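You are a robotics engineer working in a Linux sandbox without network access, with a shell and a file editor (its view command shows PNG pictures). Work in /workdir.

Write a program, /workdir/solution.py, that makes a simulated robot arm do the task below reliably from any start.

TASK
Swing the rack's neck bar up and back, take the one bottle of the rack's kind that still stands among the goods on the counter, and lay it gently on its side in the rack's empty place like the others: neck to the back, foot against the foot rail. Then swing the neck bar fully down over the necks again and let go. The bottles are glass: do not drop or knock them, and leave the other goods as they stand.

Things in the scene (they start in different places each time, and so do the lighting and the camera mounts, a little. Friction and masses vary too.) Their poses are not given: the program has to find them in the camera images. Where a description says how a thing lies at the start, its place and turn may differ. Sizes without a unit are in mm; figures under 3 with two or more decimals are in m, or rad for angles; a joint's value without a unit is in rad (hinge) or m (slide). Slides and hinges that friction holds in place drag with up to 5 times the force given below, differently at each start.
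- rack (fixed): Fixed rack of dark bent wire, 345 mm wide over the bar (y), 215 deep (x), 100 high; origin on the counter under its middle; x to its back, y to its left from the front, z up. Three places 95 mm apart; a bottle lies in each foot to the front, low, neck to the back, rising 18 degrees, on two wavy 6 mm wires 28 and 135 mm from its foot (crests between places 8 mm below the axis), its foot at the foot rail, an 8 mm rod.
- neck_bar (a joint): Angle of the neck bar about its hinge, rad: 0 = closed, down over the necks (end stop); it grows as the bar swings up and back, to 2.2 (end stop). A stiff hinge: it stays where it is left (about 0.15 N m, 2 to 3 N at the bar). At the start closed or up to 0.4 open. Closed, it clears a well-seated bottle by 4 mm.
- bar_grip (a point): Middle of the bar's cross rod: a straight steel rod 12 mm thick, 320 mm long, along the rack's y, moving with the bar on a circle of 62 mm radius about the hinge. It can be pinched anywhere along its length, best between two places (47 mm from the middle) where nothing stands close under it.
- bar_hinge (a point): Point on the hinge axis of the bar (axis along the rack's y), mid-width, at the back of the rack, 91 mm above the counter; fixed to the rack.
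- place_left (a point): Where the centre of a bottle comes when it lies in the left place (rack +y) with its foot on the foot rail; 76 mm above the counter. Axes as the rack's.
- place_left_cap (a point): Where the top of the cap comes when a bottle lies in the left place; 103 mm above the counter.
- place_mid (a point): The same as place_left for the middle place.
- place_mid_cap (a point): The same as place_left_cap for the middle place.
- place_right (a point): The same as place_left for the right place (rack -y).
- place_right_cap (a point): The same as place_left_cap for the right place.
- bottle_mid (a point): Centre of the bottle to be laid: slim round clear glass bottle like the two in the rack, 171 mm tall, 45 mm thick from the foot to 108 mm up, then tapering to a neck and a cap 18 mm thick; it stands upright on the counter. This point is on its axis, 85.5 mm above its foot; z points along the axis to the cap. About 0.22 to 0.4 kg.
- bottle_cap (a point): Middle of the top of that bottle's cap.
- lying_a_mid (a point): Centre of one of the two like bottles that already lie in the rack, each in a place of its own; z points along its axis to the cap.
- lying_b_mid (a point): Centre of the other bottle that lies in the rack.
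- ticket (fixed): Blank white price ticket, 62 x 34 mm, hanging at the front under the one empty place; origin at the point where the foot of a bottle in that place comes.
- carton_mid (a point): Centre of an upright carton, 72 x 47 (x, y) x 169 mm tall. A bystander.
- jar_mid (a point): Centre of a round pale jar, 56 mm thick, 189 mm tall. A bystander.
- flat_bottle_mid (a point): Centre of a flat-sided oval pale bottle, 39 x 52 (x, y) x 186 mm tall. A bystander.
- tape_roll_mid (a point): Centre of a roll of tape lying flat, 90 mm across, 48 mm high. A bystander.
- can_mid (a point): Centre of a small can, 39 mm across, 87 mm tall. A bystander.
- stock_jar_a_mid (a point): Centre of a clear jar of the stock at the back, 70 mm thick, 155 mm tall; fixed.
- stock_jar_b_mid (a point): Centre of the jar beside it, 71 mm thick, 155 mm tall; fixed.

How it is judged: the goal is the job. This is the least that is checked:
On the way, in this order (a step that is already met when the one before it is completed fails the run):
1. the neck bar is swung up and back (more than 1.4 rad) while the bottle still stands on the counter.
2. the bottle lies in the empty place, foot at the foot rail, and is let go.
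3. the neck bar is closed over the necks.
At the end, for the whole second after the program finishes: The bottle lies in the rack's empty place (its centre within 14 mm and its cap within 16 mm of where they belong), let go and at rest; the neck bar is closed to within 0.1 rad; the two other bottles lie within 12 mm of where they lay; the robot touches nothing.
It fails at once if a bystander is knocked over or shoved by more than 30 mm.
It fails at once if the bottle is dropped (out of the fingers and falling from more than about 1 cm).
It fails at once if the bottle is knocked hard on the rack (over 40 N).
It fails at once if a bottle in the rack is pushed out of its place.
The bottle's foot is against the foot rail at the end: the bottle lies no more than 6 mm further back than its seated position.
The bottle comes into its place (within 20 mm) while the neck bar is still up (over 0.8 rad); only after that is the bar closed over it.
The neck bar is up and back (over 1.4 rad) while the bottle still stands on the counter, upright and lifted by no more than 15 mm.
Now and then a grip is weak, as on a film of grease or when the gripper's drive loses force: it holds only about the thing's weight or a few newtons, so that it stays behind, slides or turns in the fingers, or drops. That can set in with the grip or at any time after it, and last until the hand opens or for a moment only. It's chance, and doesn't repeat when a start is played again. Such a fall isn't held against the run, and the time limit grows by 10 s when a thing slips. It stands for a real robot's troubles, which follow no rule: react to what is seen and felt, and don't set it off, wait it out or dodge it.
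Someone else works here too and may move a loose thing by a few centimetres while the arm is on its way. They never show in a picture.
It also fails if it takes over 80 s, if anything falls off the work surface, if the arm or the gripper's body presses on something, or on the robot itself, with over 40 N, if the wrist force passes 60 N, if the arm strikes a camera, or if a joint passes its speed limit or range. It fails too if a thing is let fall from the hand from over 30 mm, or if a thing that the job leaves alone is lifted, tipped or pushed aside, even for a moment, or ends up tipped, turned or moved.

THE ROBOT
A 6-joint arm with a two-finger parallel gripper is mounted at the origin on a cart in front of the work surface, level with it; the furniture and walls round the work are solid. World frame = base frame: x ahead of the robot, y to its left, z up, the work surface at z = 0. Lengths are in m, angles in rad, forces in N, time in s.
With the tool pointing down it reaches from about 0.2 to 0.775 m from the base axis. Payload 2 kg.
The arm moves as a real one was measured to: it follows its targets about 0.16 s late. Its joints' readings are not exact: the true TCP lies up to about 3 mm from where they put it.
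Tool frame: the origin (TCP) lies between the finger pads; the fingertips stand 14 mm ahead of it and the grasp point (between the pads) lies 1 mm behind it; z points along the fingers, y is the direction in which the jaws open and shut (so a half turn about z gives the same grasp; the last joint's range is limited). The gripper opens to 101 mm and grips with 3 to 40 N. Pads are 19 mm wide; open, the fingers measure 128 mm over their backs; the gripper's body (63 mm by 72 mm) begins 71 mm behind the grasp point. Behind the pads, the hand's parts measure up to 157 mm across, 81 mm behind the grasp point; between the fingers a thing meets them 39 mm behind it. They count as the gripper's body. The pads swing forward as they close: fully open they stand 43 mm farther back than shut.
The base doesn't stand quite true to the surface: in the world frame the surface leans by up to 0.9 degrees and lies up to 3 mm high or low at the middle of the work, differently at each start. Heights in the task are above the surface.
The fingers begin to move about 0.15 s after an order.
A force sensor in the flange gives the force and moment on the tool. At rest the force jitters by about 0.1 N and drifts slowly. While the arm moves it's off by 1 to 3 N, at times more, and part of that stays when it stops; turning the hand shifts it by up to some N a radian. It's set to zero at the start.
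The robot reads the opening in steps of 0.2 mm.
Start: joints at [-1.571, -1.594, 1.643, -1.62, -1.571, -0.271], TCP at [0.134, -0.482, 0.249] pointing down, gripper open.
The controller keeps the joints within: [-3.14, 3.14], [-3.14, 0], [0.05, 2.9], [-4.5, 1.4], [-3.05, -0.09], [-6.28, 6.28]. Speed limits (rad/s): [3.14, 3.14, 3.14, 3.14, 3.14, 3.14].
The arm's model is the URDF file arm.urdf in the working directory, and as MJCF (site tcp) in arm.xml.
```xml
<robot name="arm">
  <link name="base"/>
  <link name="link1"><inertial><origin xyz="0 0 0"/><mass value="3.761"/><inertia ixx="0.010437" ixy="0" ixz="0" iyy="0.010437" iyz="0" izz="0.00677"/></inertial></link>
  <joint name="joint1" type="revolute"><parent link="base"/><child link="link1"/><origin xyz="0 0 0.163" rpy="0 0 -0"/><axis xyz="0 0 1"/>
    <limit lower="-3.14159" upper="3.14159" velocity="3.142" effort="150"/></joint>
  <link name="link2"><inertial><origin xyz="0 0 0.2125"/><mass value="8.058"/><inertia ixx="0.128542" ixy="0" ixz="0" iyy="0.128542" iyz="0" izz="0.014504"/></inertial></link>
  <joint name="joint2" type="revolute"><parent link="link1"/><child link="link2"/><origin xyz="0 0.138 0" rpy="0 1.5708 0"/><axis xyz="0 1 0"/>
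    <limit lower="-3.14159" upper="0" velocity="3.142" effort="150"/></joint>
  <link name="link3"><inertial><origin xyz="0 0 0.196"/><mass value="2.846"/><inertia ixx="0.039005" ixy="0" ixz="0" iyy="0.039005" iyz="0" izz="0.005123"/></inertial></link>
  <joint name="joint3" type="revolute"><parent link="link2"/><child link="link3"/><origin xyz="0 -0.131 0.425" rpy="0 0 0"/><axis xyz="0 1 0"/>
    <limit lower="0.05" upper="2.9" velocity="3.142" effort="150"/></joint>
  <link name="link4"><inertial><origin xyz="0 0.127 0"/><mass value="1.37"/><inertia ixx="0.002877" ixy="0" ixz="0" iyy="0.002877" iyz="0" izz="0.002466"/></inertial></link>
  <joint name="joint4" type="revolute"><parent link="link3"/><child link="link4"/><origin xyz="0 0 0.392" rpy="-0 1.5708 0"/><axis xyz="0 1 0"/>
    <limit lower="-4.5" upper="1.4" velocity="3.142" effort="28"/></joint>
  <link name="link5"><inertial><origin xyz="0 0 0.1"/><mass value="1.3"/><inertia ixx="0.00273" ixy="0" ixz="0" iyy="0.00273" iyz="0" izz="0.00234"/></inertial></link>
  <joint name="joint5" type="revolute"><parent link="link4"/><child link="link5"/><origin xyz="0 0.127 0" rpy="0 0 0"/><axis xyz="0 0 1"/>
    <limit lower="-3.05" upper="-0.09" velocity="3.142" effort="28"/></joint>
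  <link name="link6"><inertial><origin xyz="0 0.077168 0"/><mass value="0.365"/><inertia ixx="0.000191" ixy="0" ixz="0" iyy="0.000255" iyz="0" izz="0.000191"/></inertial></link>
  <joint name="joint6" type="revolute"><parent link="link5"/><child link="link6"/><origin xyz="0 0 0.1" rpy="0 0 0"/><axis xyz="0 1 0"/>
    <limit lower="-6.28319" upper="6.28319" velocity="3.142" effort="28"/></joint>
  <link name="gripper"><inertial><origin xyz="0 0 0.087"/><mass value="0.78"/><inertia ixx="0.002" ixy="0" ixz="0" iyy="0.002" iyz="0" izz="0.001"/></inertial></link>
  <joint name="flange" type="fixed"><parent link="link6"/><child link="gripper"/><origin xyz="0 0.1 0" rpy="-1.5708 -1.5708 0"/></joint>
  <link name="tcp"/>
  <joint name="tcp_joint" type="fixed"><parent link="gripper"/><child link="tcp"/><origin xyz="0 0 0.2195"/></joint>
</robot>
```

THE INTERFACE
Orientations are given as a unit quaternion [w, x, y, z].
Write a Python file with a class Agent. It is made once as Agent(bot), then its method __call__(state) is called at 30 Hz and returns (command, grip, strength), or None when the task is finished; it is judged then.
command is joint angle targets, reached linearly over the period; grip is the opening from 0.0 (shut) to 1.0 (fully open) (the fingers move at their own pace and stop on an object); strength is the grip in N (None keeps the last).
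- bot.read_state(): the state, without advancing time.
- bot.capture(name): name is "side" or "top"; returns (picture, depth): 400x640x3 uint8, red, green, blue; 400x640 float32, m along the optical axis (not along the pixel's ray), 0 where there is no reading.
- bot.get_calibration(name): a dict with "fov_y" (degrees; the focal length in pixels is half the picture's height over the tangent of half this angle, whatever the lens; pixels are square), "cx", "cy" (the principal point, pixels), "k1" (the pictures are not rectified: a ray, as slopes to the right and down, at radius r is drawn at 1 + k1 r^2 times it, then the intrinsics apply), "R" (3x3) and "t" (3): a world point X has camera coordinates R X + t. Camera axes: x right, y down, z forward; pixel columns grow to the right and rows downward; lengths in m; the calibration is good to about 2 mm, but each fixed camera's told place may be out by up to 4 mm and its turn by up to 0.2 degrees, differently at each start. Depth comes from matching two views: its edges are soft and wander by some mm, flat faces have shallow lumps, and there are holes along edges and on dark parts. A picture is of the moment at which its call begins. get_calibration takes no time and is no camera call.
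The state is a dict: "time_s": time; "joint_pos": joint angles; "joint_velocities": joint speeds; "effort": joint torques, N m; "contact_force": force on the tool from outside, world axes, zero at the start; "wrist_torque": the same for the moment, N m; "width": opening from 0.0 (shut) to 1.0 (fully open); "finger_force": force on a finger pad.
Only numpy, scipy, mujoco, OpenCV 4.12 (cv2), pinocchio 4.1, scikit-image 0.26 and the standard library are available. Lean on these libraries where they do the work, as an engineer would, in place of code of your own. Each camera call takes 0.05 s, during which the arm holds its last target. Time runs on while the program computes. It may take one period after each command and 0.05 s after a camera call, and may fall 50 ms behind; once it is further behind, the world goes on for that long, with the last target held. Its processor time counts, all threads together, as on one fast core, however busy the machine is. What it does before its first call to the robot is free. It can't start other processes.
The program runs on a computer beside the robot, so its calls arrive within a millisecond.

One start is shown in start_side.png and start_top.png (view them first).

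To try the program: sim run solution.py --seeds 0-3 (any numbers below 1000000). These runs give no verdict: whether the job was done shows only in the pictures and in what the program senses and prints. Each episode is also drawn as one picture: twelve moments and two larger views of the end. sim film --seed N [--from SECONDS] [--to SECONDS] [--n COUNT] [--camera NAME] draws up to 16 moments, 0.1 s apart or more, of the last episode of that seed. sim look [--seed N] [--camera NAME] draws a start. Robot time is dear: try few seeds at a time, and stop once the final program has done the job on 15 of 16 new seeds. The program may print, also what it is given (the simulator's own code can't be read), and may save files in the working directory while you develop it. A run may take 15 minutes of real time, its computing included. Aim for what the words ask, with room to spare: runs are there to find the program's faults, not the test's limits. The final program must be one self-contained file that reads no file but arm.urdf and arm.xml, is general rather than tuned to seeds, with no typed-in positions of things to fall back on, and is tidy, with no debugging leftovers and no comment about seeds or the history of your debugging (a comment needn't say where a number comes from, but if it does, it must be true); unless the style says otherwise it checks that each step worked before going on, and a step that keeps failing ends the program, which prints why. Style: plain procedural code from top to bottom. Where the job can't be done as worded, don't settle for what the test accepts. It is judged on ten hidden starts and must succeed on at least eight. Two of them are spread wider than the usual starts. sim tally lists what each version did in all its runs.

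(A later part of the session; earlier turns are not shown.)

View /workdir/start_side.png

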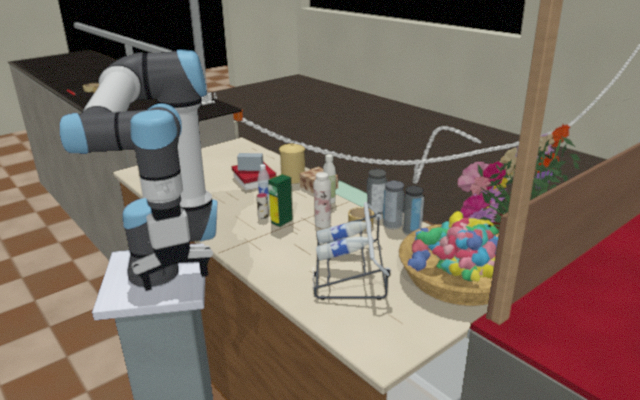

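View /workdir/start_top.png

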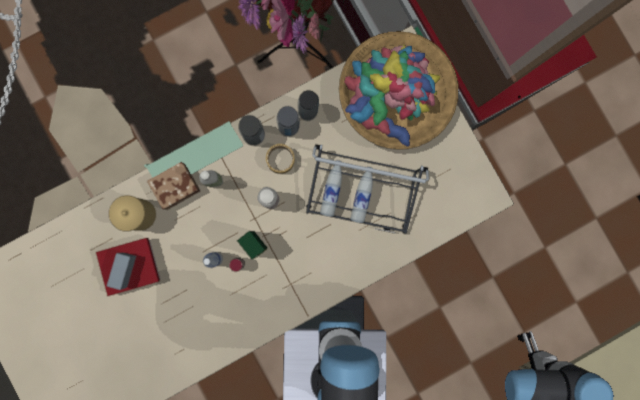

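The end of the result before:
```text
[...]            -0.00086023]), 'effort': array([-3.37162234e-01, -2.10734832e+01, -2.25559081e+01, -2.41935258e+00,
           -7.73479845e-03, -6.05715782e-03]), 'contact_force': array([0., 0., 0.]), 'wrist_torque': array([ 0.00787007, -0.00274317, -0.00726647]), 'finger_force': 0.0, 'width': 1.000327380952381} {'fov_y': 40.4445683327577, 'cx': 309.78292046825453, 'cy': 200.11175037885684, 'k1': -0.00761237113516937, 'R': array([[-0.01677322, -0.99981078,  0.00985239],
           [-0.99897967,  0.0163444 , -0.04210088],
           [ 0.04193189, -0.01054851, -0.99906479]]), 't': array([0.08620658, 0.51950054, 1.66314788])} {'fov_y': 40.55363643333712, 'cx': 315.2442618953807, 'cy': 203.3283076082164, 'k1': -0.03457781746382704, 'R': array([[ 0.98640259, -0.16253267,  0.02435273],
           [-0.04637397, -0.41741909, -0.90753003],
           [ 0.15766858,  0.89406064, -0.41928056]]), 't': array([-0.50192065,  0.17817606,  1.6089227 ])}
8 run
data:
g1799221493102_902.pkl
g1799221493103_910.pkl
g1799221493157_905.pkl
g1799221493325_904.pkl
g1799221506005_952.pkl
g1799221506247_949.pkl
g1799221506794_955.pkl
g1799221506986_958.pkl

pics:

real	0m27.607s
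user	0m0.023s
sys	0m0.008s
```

```bash
cd /workdir/data; i=0; for p in 902 904 905 910 949 952 955 958; do mv g*_$p.pkl s$i.pkl; i=$((i+1)); done; cd ..; cat > v.py <<'E'
import pickle,numpy as np,cv2
D=[pickle.load(open(f'data/s{i}.pkl','rb')) for i in range(8)]
def grid(ims,n): return np.vstack([np.hstack(ims[i:i+n]) for i in range(0,len(ims),n)])
cv2.imwrite('pics/tops.png',grid([d['top'][0][0][...,::-1] for d in D],2))
cv2.imwrite('pics/sides.png',grid([d['side'][0][0][...,::-1] for d in D],2))
E
python3 v.py; python3 -c "import matplotlib; print(1)"
```

View /workdir/pics/tops.png

View /workdir/pics/sides.png

```text
Traceback (most recent call last):
  File "<string>", line 1, in <module>
    import matplotlib; print(1)
    ^^^^^^^^^^^^^^^^^
ModuleNotFoundError: No module named 'matplotlib'
```

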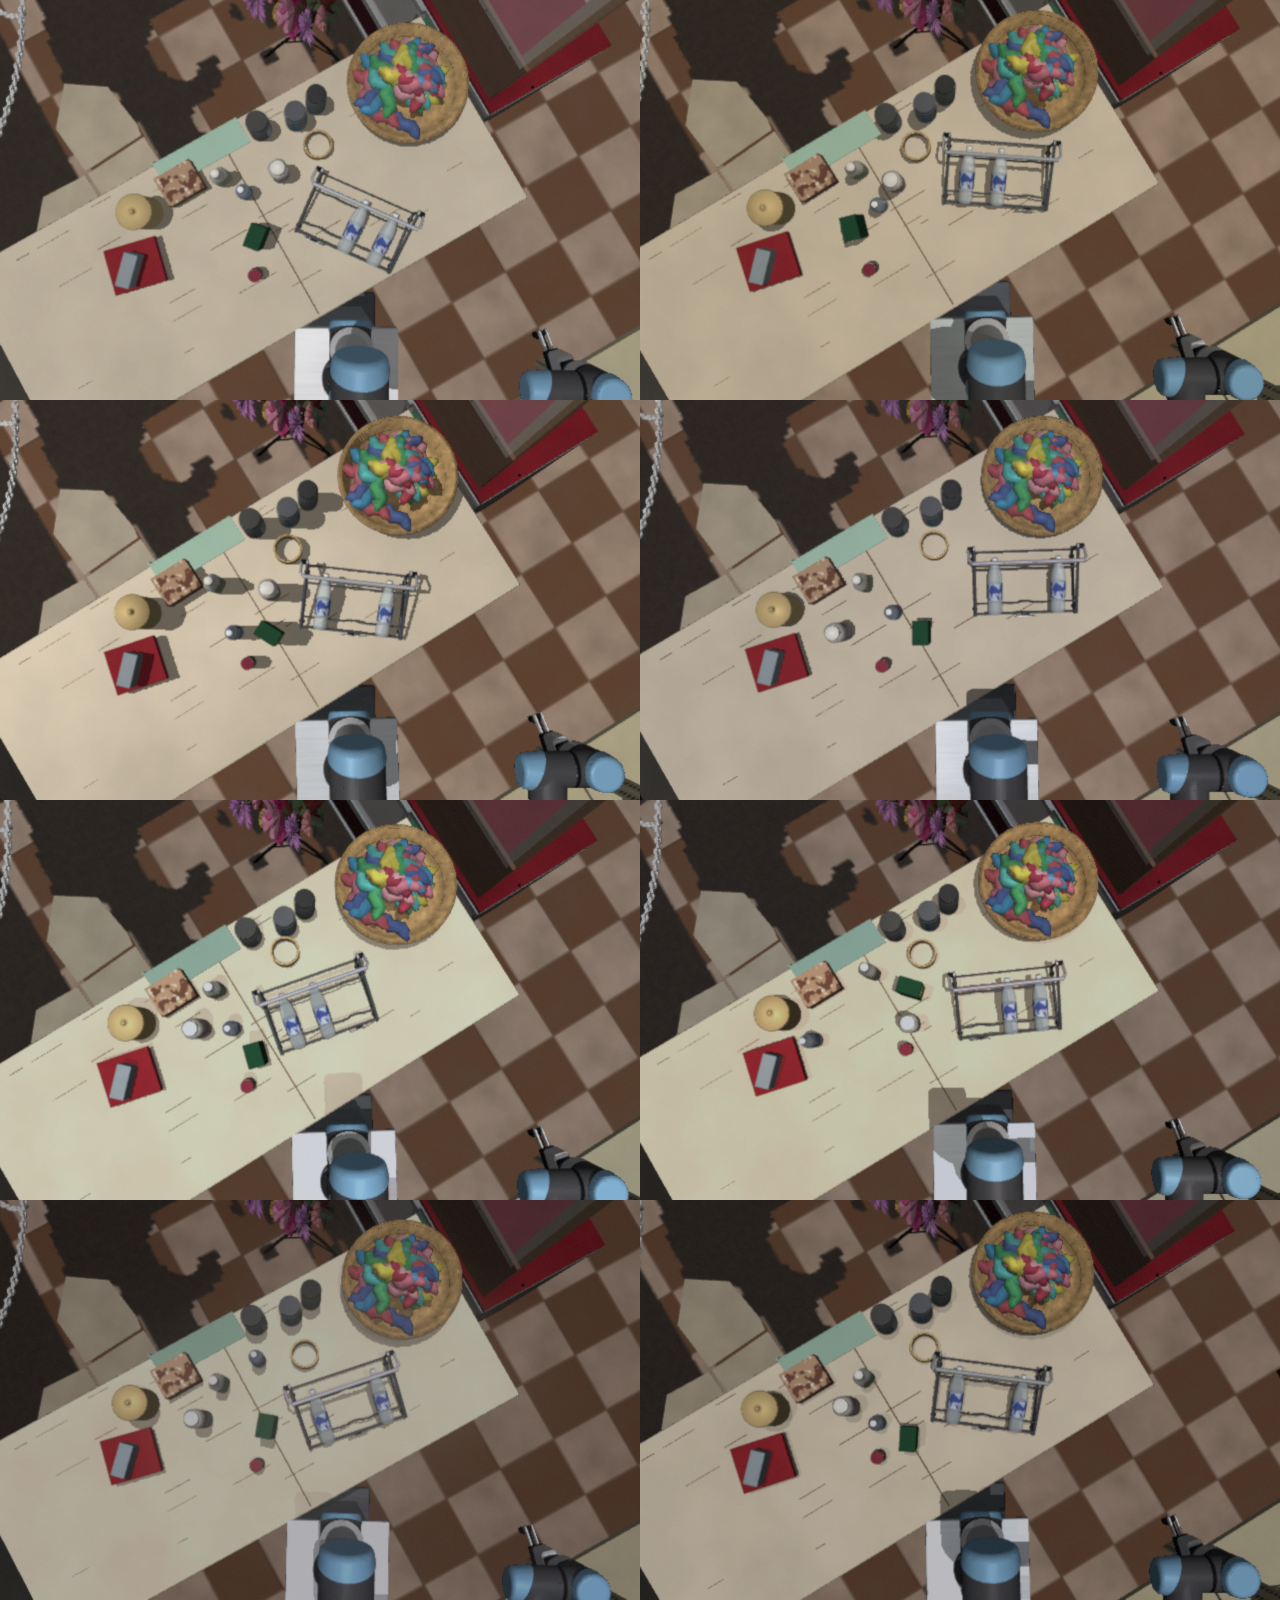

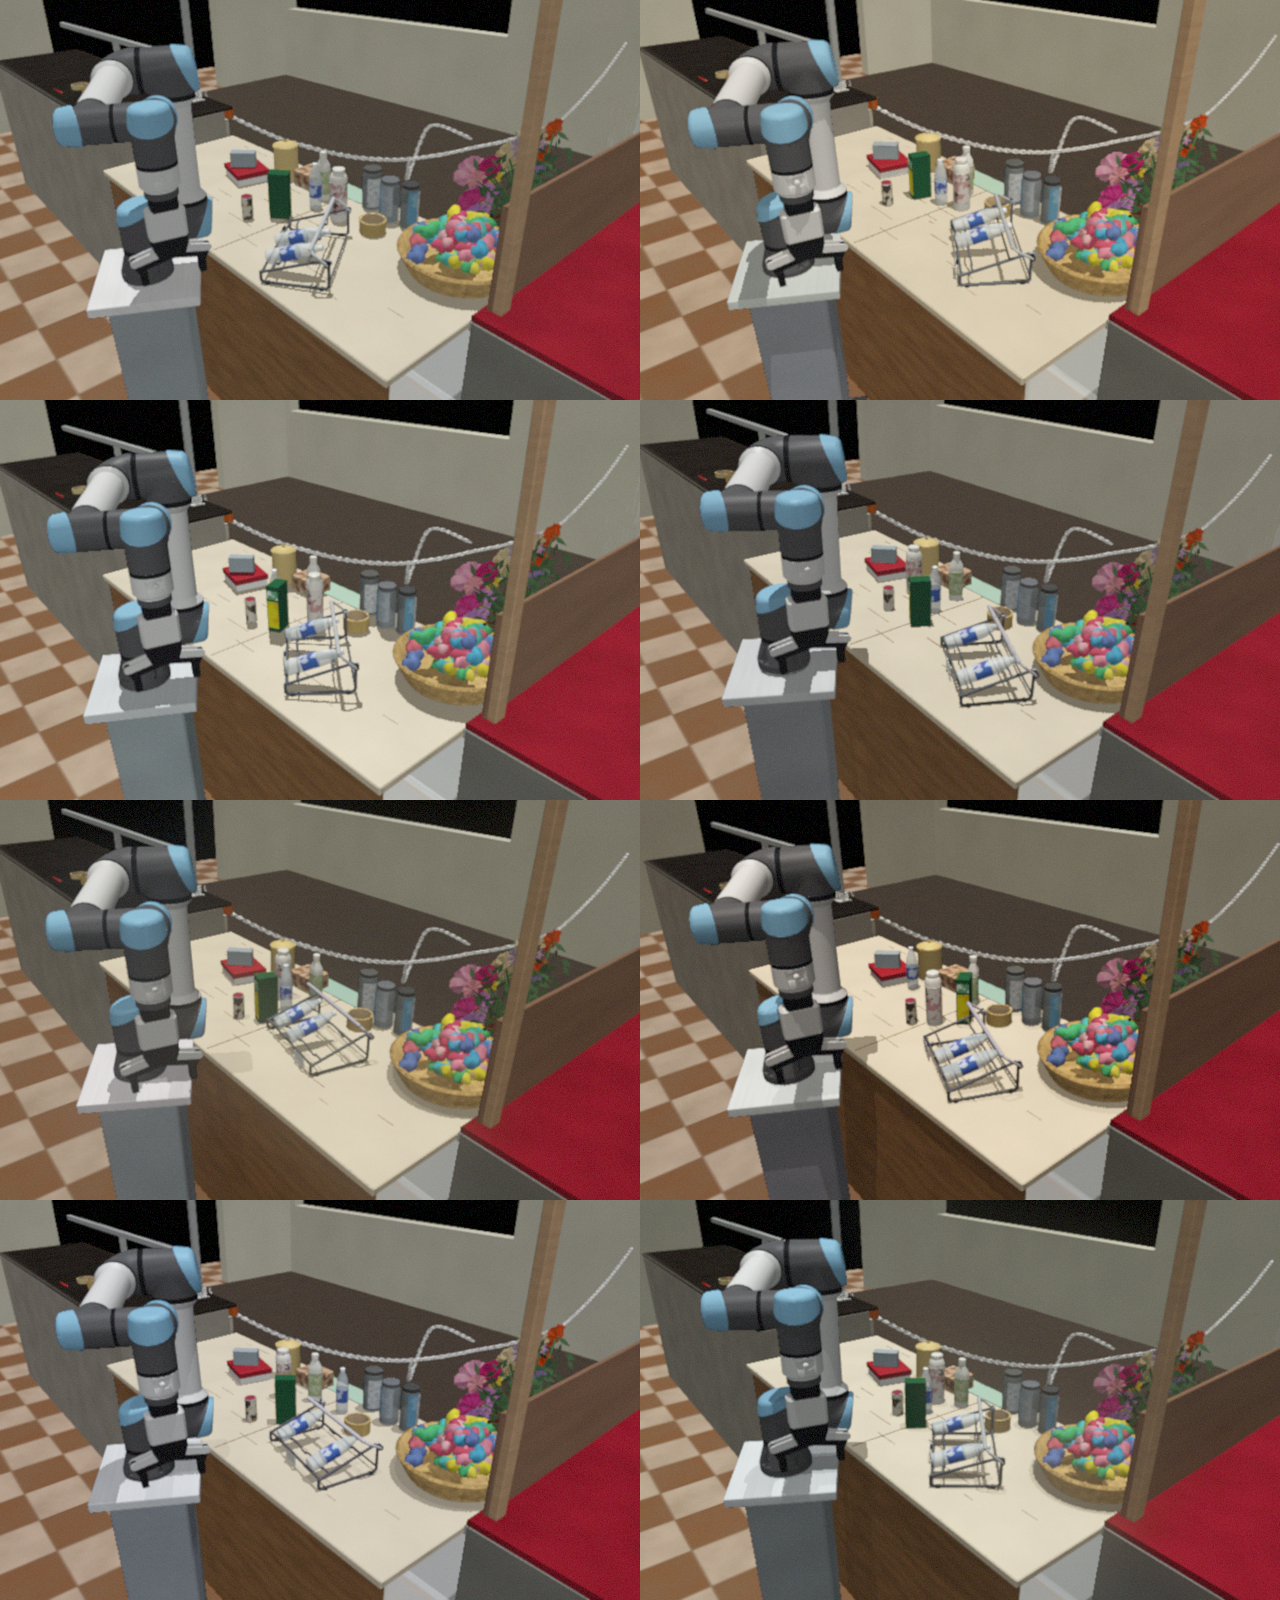

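```bash
cd /workdir; cat > lib.py <<'E'
import pickle,numpy as np,cv2
def load(i): return pickle.load(open(f'data/s{i}.pkl','rb'))
def grid(ims,n): return np.vstack([np.hstack(ims[i:i+n]) for i in range(0,len(ims),n)])
def rays(c):
    f=200/np.tan(np.radians(c['fov_y'])/2)
    u,v=np.meshgrid(np.arange(640),np.arange(400))
    xd=(u-c['cx'])/f; yd=(v-c['cy'])/f
    x,y=xd,yd
    for _ in range(4):
        s=1+c['k1']*(x*x+y*y); x,y=xd/s,yd/s
    return np.dstack([x,y,np.ones_like(x)])
def cloud(c,d): return (rays(c)*d[...,None]-c['t'])@c['R']
def proj(c,P):
    f=200/np.tan(np.radians(c['fov_y'])/2)
    X=P@c['R'].T+c['t']; s=X[...,:2]/X[...,2:]
    s=s*(1+c['k1']*(s*s).sum(-1,keepdims=True))
    return s*f+[c['cx'],c['cy']]
def hcol(P,d,lo=-.02,hi=.2):
    h=cv2.applyColorMap(np.clip((P[...,2]-lo)/(hi-lo)*255,0,255).astype(np.uint8),cv2.COLORMAP_TURBO); h[d==0]=255; return h
E
cat > v.py <<'E'
from lib import *
for i in (0,3):
  d=load(i); ims=[]
  for n,(a,b,c,e) in (('top',(130,290,190,450)),('side',(140,300,190,450))):
    im=np.mean([x[0] for x in d[n]],0).astype(np.uint8)[...,::-1]; de=d[n][0][1]
    P=cloud(d[n+'_cal'],de)
    for x in (im,hcol(P,de)): ims.append(cv2.resize(x[a:b,c:e],None,fx=4,fy=4,interpolation=cv2.INTER_CUBIC if x is im else 0))
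    print([ (np.abs(x[1]-de)[(x[1]>0)&(de>0)].mean(), np.abs(x[0].astype(float)-d[n][0][0]).mean(),((x[1]>0)!=(de>0)).mean()) for x in d[n]])
  cv2.imwrite(f'pics/z{i}.png',grid(ims,2))
E
python3 v.py
```

View /workdir/pics/z0.png

View /workdir/pics/z3.png

```text
[(np.float32(0.0), np.float64(0.0), np.float64(0.0)), (np.float32(0.007720527), np.float64(0.8505364583333334), np.float64(0.03848828125)), (np.float32(0.007706043), np.float64(0.8516015625), np.float64(0.037578125)), (np.float32(0.007715757), np.float64(0.8535442708333333), np.float64(0.037296875))]
[(np.float32(0.0), np.float64(0.0), np.float64(0.0)), (np.float32(0.0074969837), np.float64(2.4841080729166665), np.float64(0.03427734375)), (np.float32(0.007545503), np.float64(2.4825755208333335), np.float64(0.03542578125)), (np.float32(0.0075907665), np.float64(2.48446875), np.float64(0.0348515625))]
[(np.float32(0.0), np.float64(0.0), np.float64(0.0)), (np.float32(0.007850654), np.float64(0.8690768229166667), np.float64(0.03847265625)), (np.float32(0.0078914), np.float64(0.8689270833333333), np.float64(0.03653125)), (np.float32(0.007855254), np.float64(0.8676302083333334), np.float64(0.03769921875))]
[(np.float32(0.0), np.float64(0.0), np.float64(0.0)), (np.float32(0.0076935026), np.float64(2.5714453125), np.float64(0.03303125)), (np.float32(0.0077946377), np.float64(2.57148046875), np.float64(0.03180078125)), (np.float32(0.007661812), np.float64(2.572490885416667), np.float64(0.0345546875))]
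```

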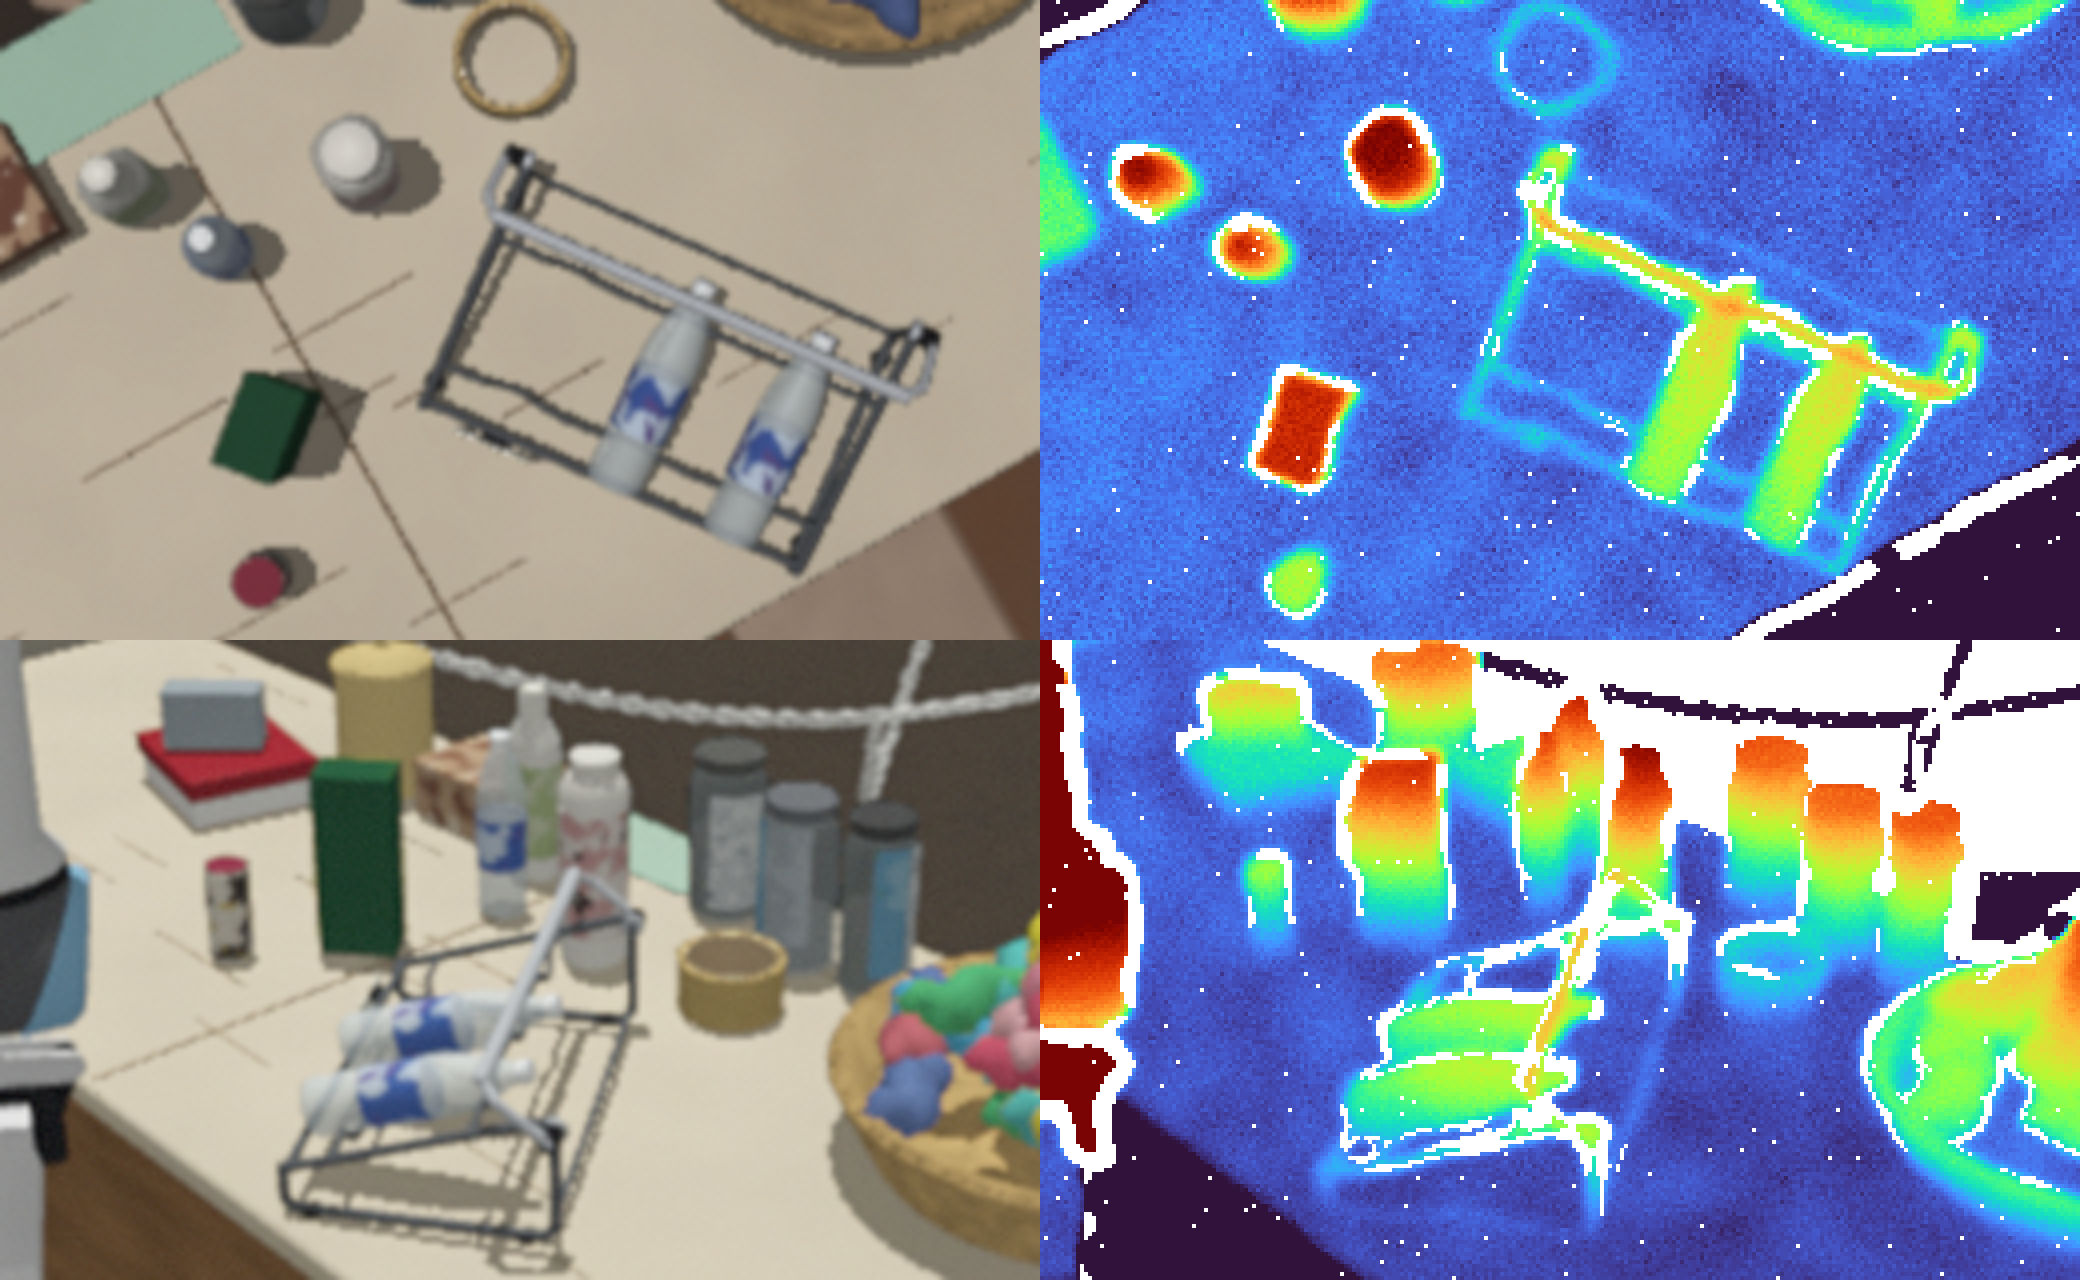

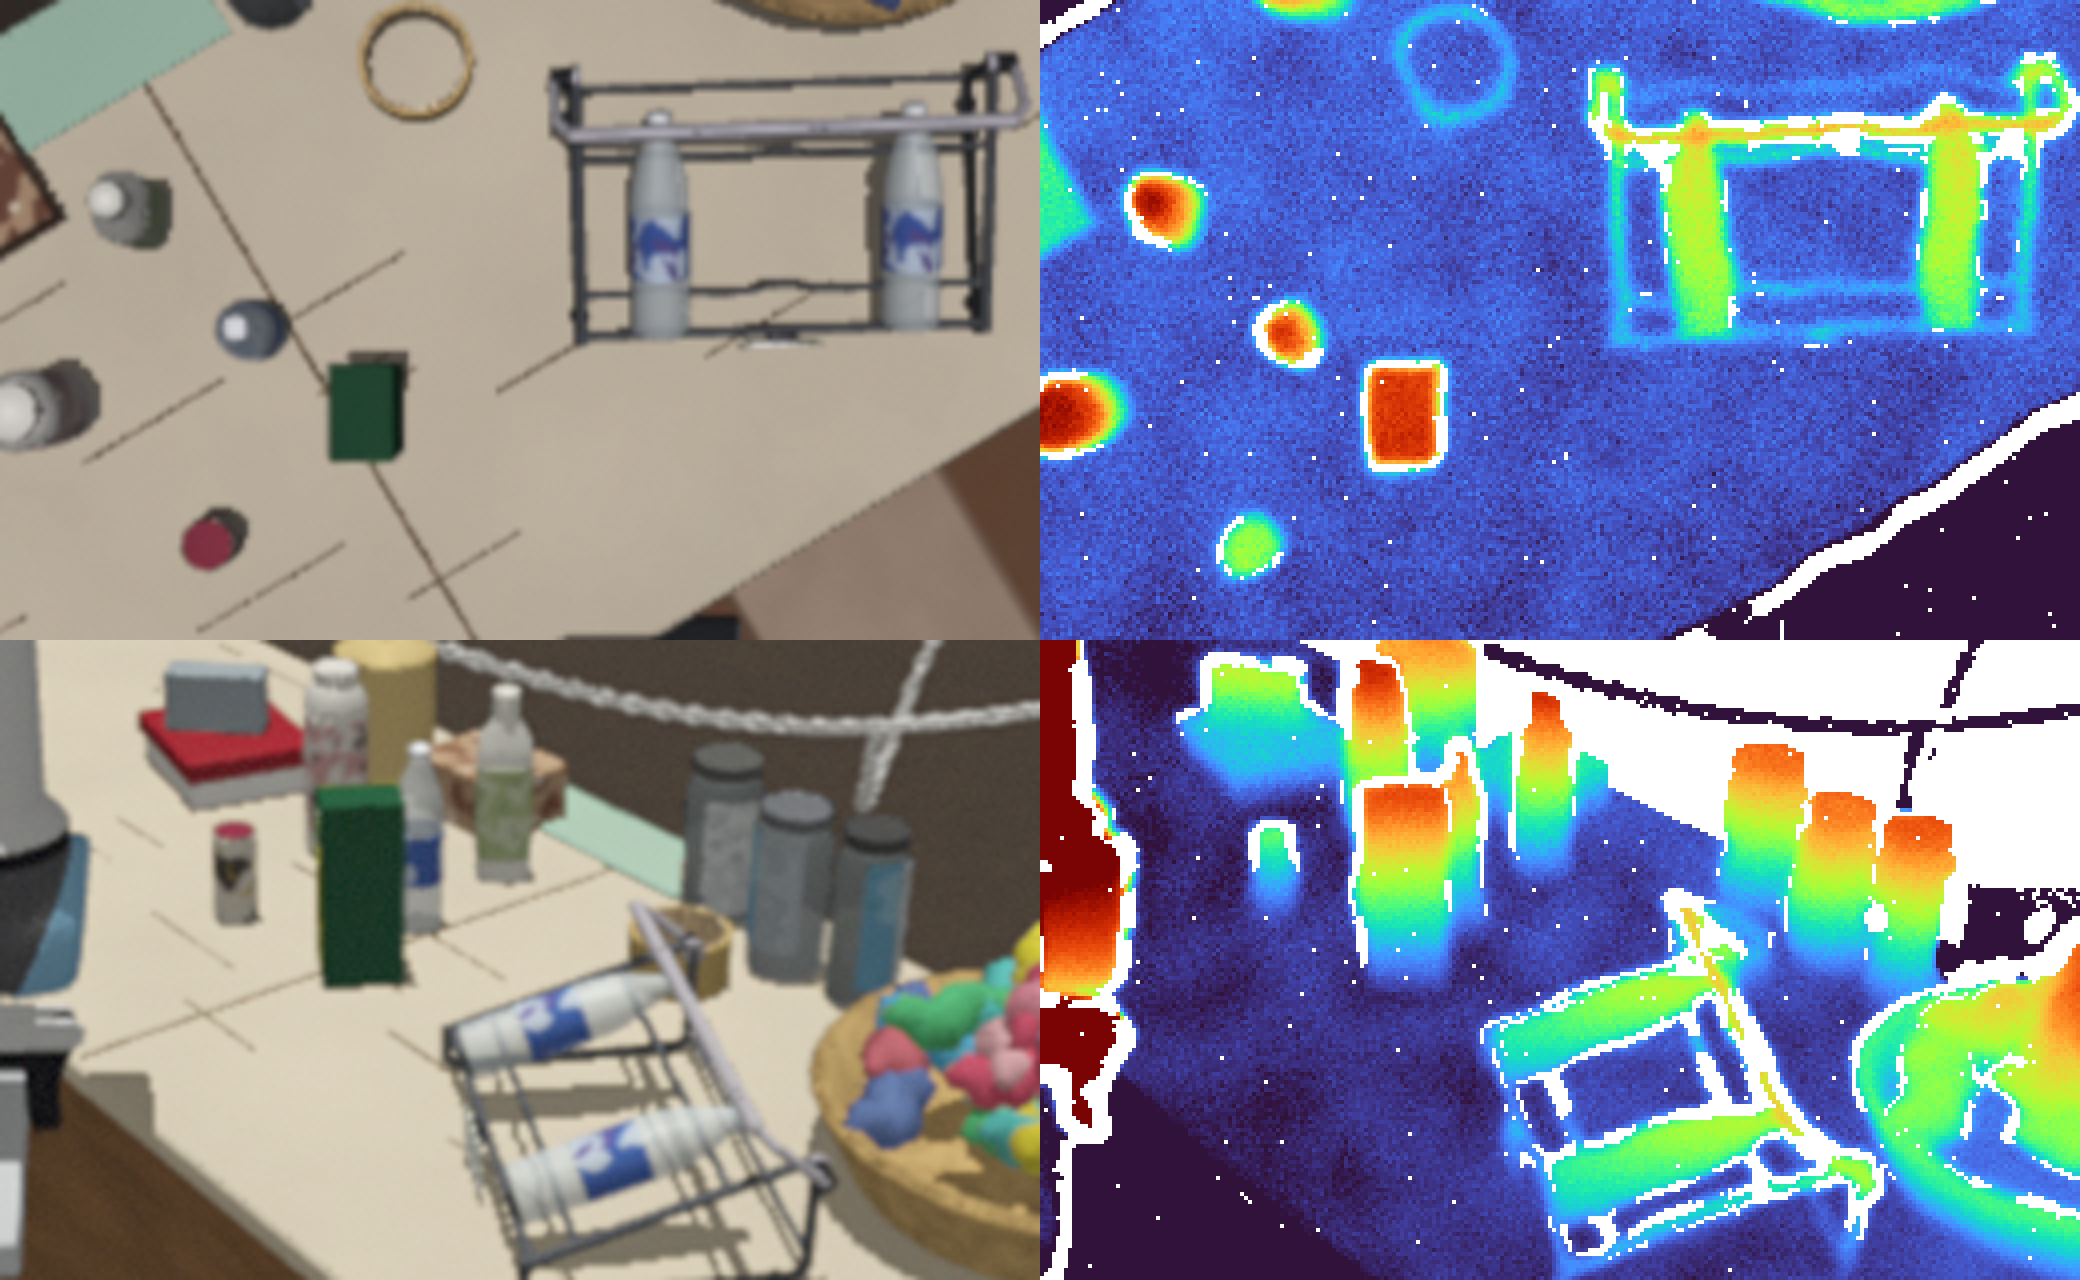

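```bash
cd /workdir; sim look --seed 3; sim look --seed 3 --camera side; sim film --seed 3 --n 2; ls -la pics; cat > v.py <<'E'
from lib import *
for i in range(8):
  d=load(i)
  for n in ('top','side'):
    de=np.median([x[1] for x in d[n]],0); c=d[n+'_cal']
    P=cloud(c,de)[de>0]
    P=P[(abs(P[:,2])<.04)&(P[:,0]>.15)&(P[:,0]<.8)&(abs(P[:,1]-.1)<.5)]
    m=np.ones(len(P),bool); A=np.c_[P[:,0]-.45,P[:,1]-.1,np.ones(len(P))]
    for th in (.02,.012,.008,.008):
      w=np.linalg.lstsq(A[m],P[m,2],rcond=None)[0]; r=P[:,2]-A@w; m=abs(r)<th
    print(i,n,np.degrees(w[:2]).round(2),(w[2]*1e3).round(1),(r[m].std()*1e3).round(1),(-c['R'].T@c['t']).round(3))
E
python3 v.py
```

```text
picture: /workdir/pics/look_1.png
picture: /workdir/pics/look_2.png
picture: /workdir/pics/part_0_3.png
total 11572
drwxr-xr-x 2 agent agent    4096 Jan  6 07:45 .
drwxr-xr-x 4 agent agent    4096 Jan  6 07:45 ..
-rw-r--r-- 1 agent agent  426446 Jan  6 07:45 look_1.png
-rw-r--r-- 1 agent agent  426446 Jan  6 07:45 look_2.png
-rw-r--r-- 1 agent agent  212295 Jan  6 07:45 part_0_3.png
-rw-r--r-- 1 agent agent 3538563 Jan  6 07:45 sides.png
-rw-r--r-- 1 agent agent 2894410 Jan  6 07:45 tops.png
-rw-r--r-- 1 agent agent 2170041 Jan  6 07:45 z0.png
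-rw-r--r-- 1 agent agent 2161636 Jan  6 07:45 z3.png
0 top [0.09 0.53] 8.0 3.1 [0.459 0.103 1.691]
0 side [0.13 0.86] 0.3 2.7 [ 0.254 -1.422  0.865]
1 top [-0.53  0.09] -2.1 3.1 [0.482 0.107 1.686]
1 side [-0.43  0.12] 1.8 3.0 [ 0.282 -1.409  0.902]
2 top [0.37 0.79] 5.2 3.2 [0.441 0.081 1.711]
2 side [0.55 0.97] 4.8 2.8 [ 0.273 -1.425  0.875]
3 top [0.93 0.16] 1.4 3.2 [0.435 0.091 1.704]
3 side [1.33 0.26] -9.1 2.9 [ 0.24  -1.423  0.876]
4 top [-0.37  0.  ] -1.6 3.2 [0.477 0.109 1.686]
4 side [-0.17  0.2 ] 6.7 2.9 [ 0.268 -1.406  0.908]
5 top [0.02 0.79] -10.3 3.2 [0.437 0.083 1.711]
5 side [0.15 0.92] 0.1 2.9 [ 0.283 -1.431  0.862]
6 top [-0.44  0.11] 1.8 3.2 [0.463 0.081 1.715]
6 side [-0.36  0.31] 4.4 2.9 [ 0.267 -1.424  0.899]
7 top [0.81 0.77] 1.4 3.2 [0.451 0.095 1.683]
7 side [0.68 0.83] -0.6 2.9 [ 0.25  -1.446  0.849]
```

View /workdir/pics/part_0_3.png

```bash
cd /workdir; sim look --seed 3 --camera foo;  sim film --seed 3 --camera foo; python3 -c "
import cv2;print(cv2.imread('pics/look_1.png').shape)"; cat > v.py <<'E'
from lib import *
ims=[]
for i,box in ((3,(190,320,290,420)),(4,(170,300,250,380)),(6,(180,310,255,385)),(1,(180,310,280,410))):
    d=load(i); a,b,c,e=box
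    im=np.mean([x[0] for x in d['side']],0).astype(np.uint8)[...,::-1]
    ims.append(cv2.resize(im[a:b,c:e],None,fx=7,fy=7,interpolation=cv2.INTER_CUBIC))
cv2.imwrite(f'pics/z.png',grid(ims,2))
E
python3 v.py
```

View /workdir/pics/z.png

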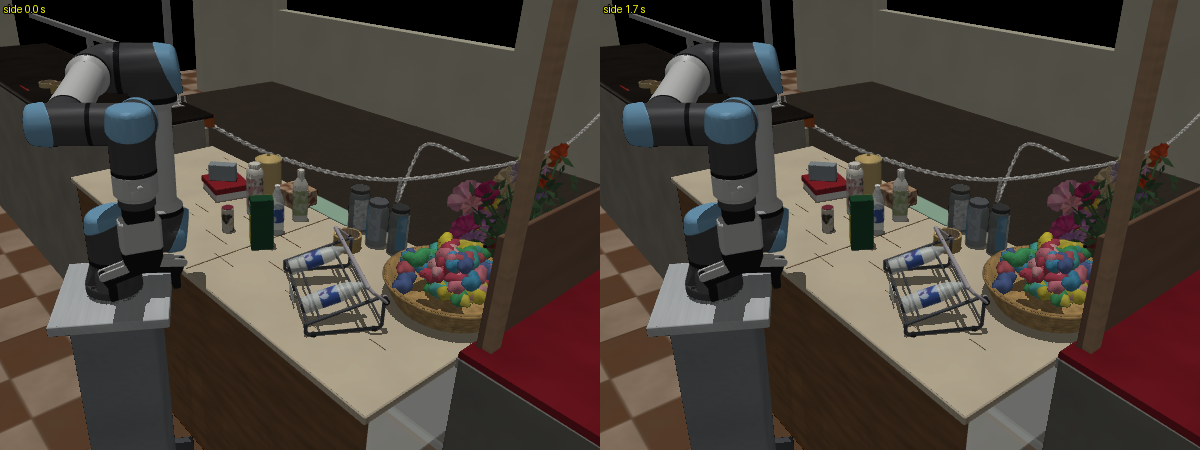

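```text
(400, 640, 3)
refused: cameras: side, top
refused: cameras: side, top
```

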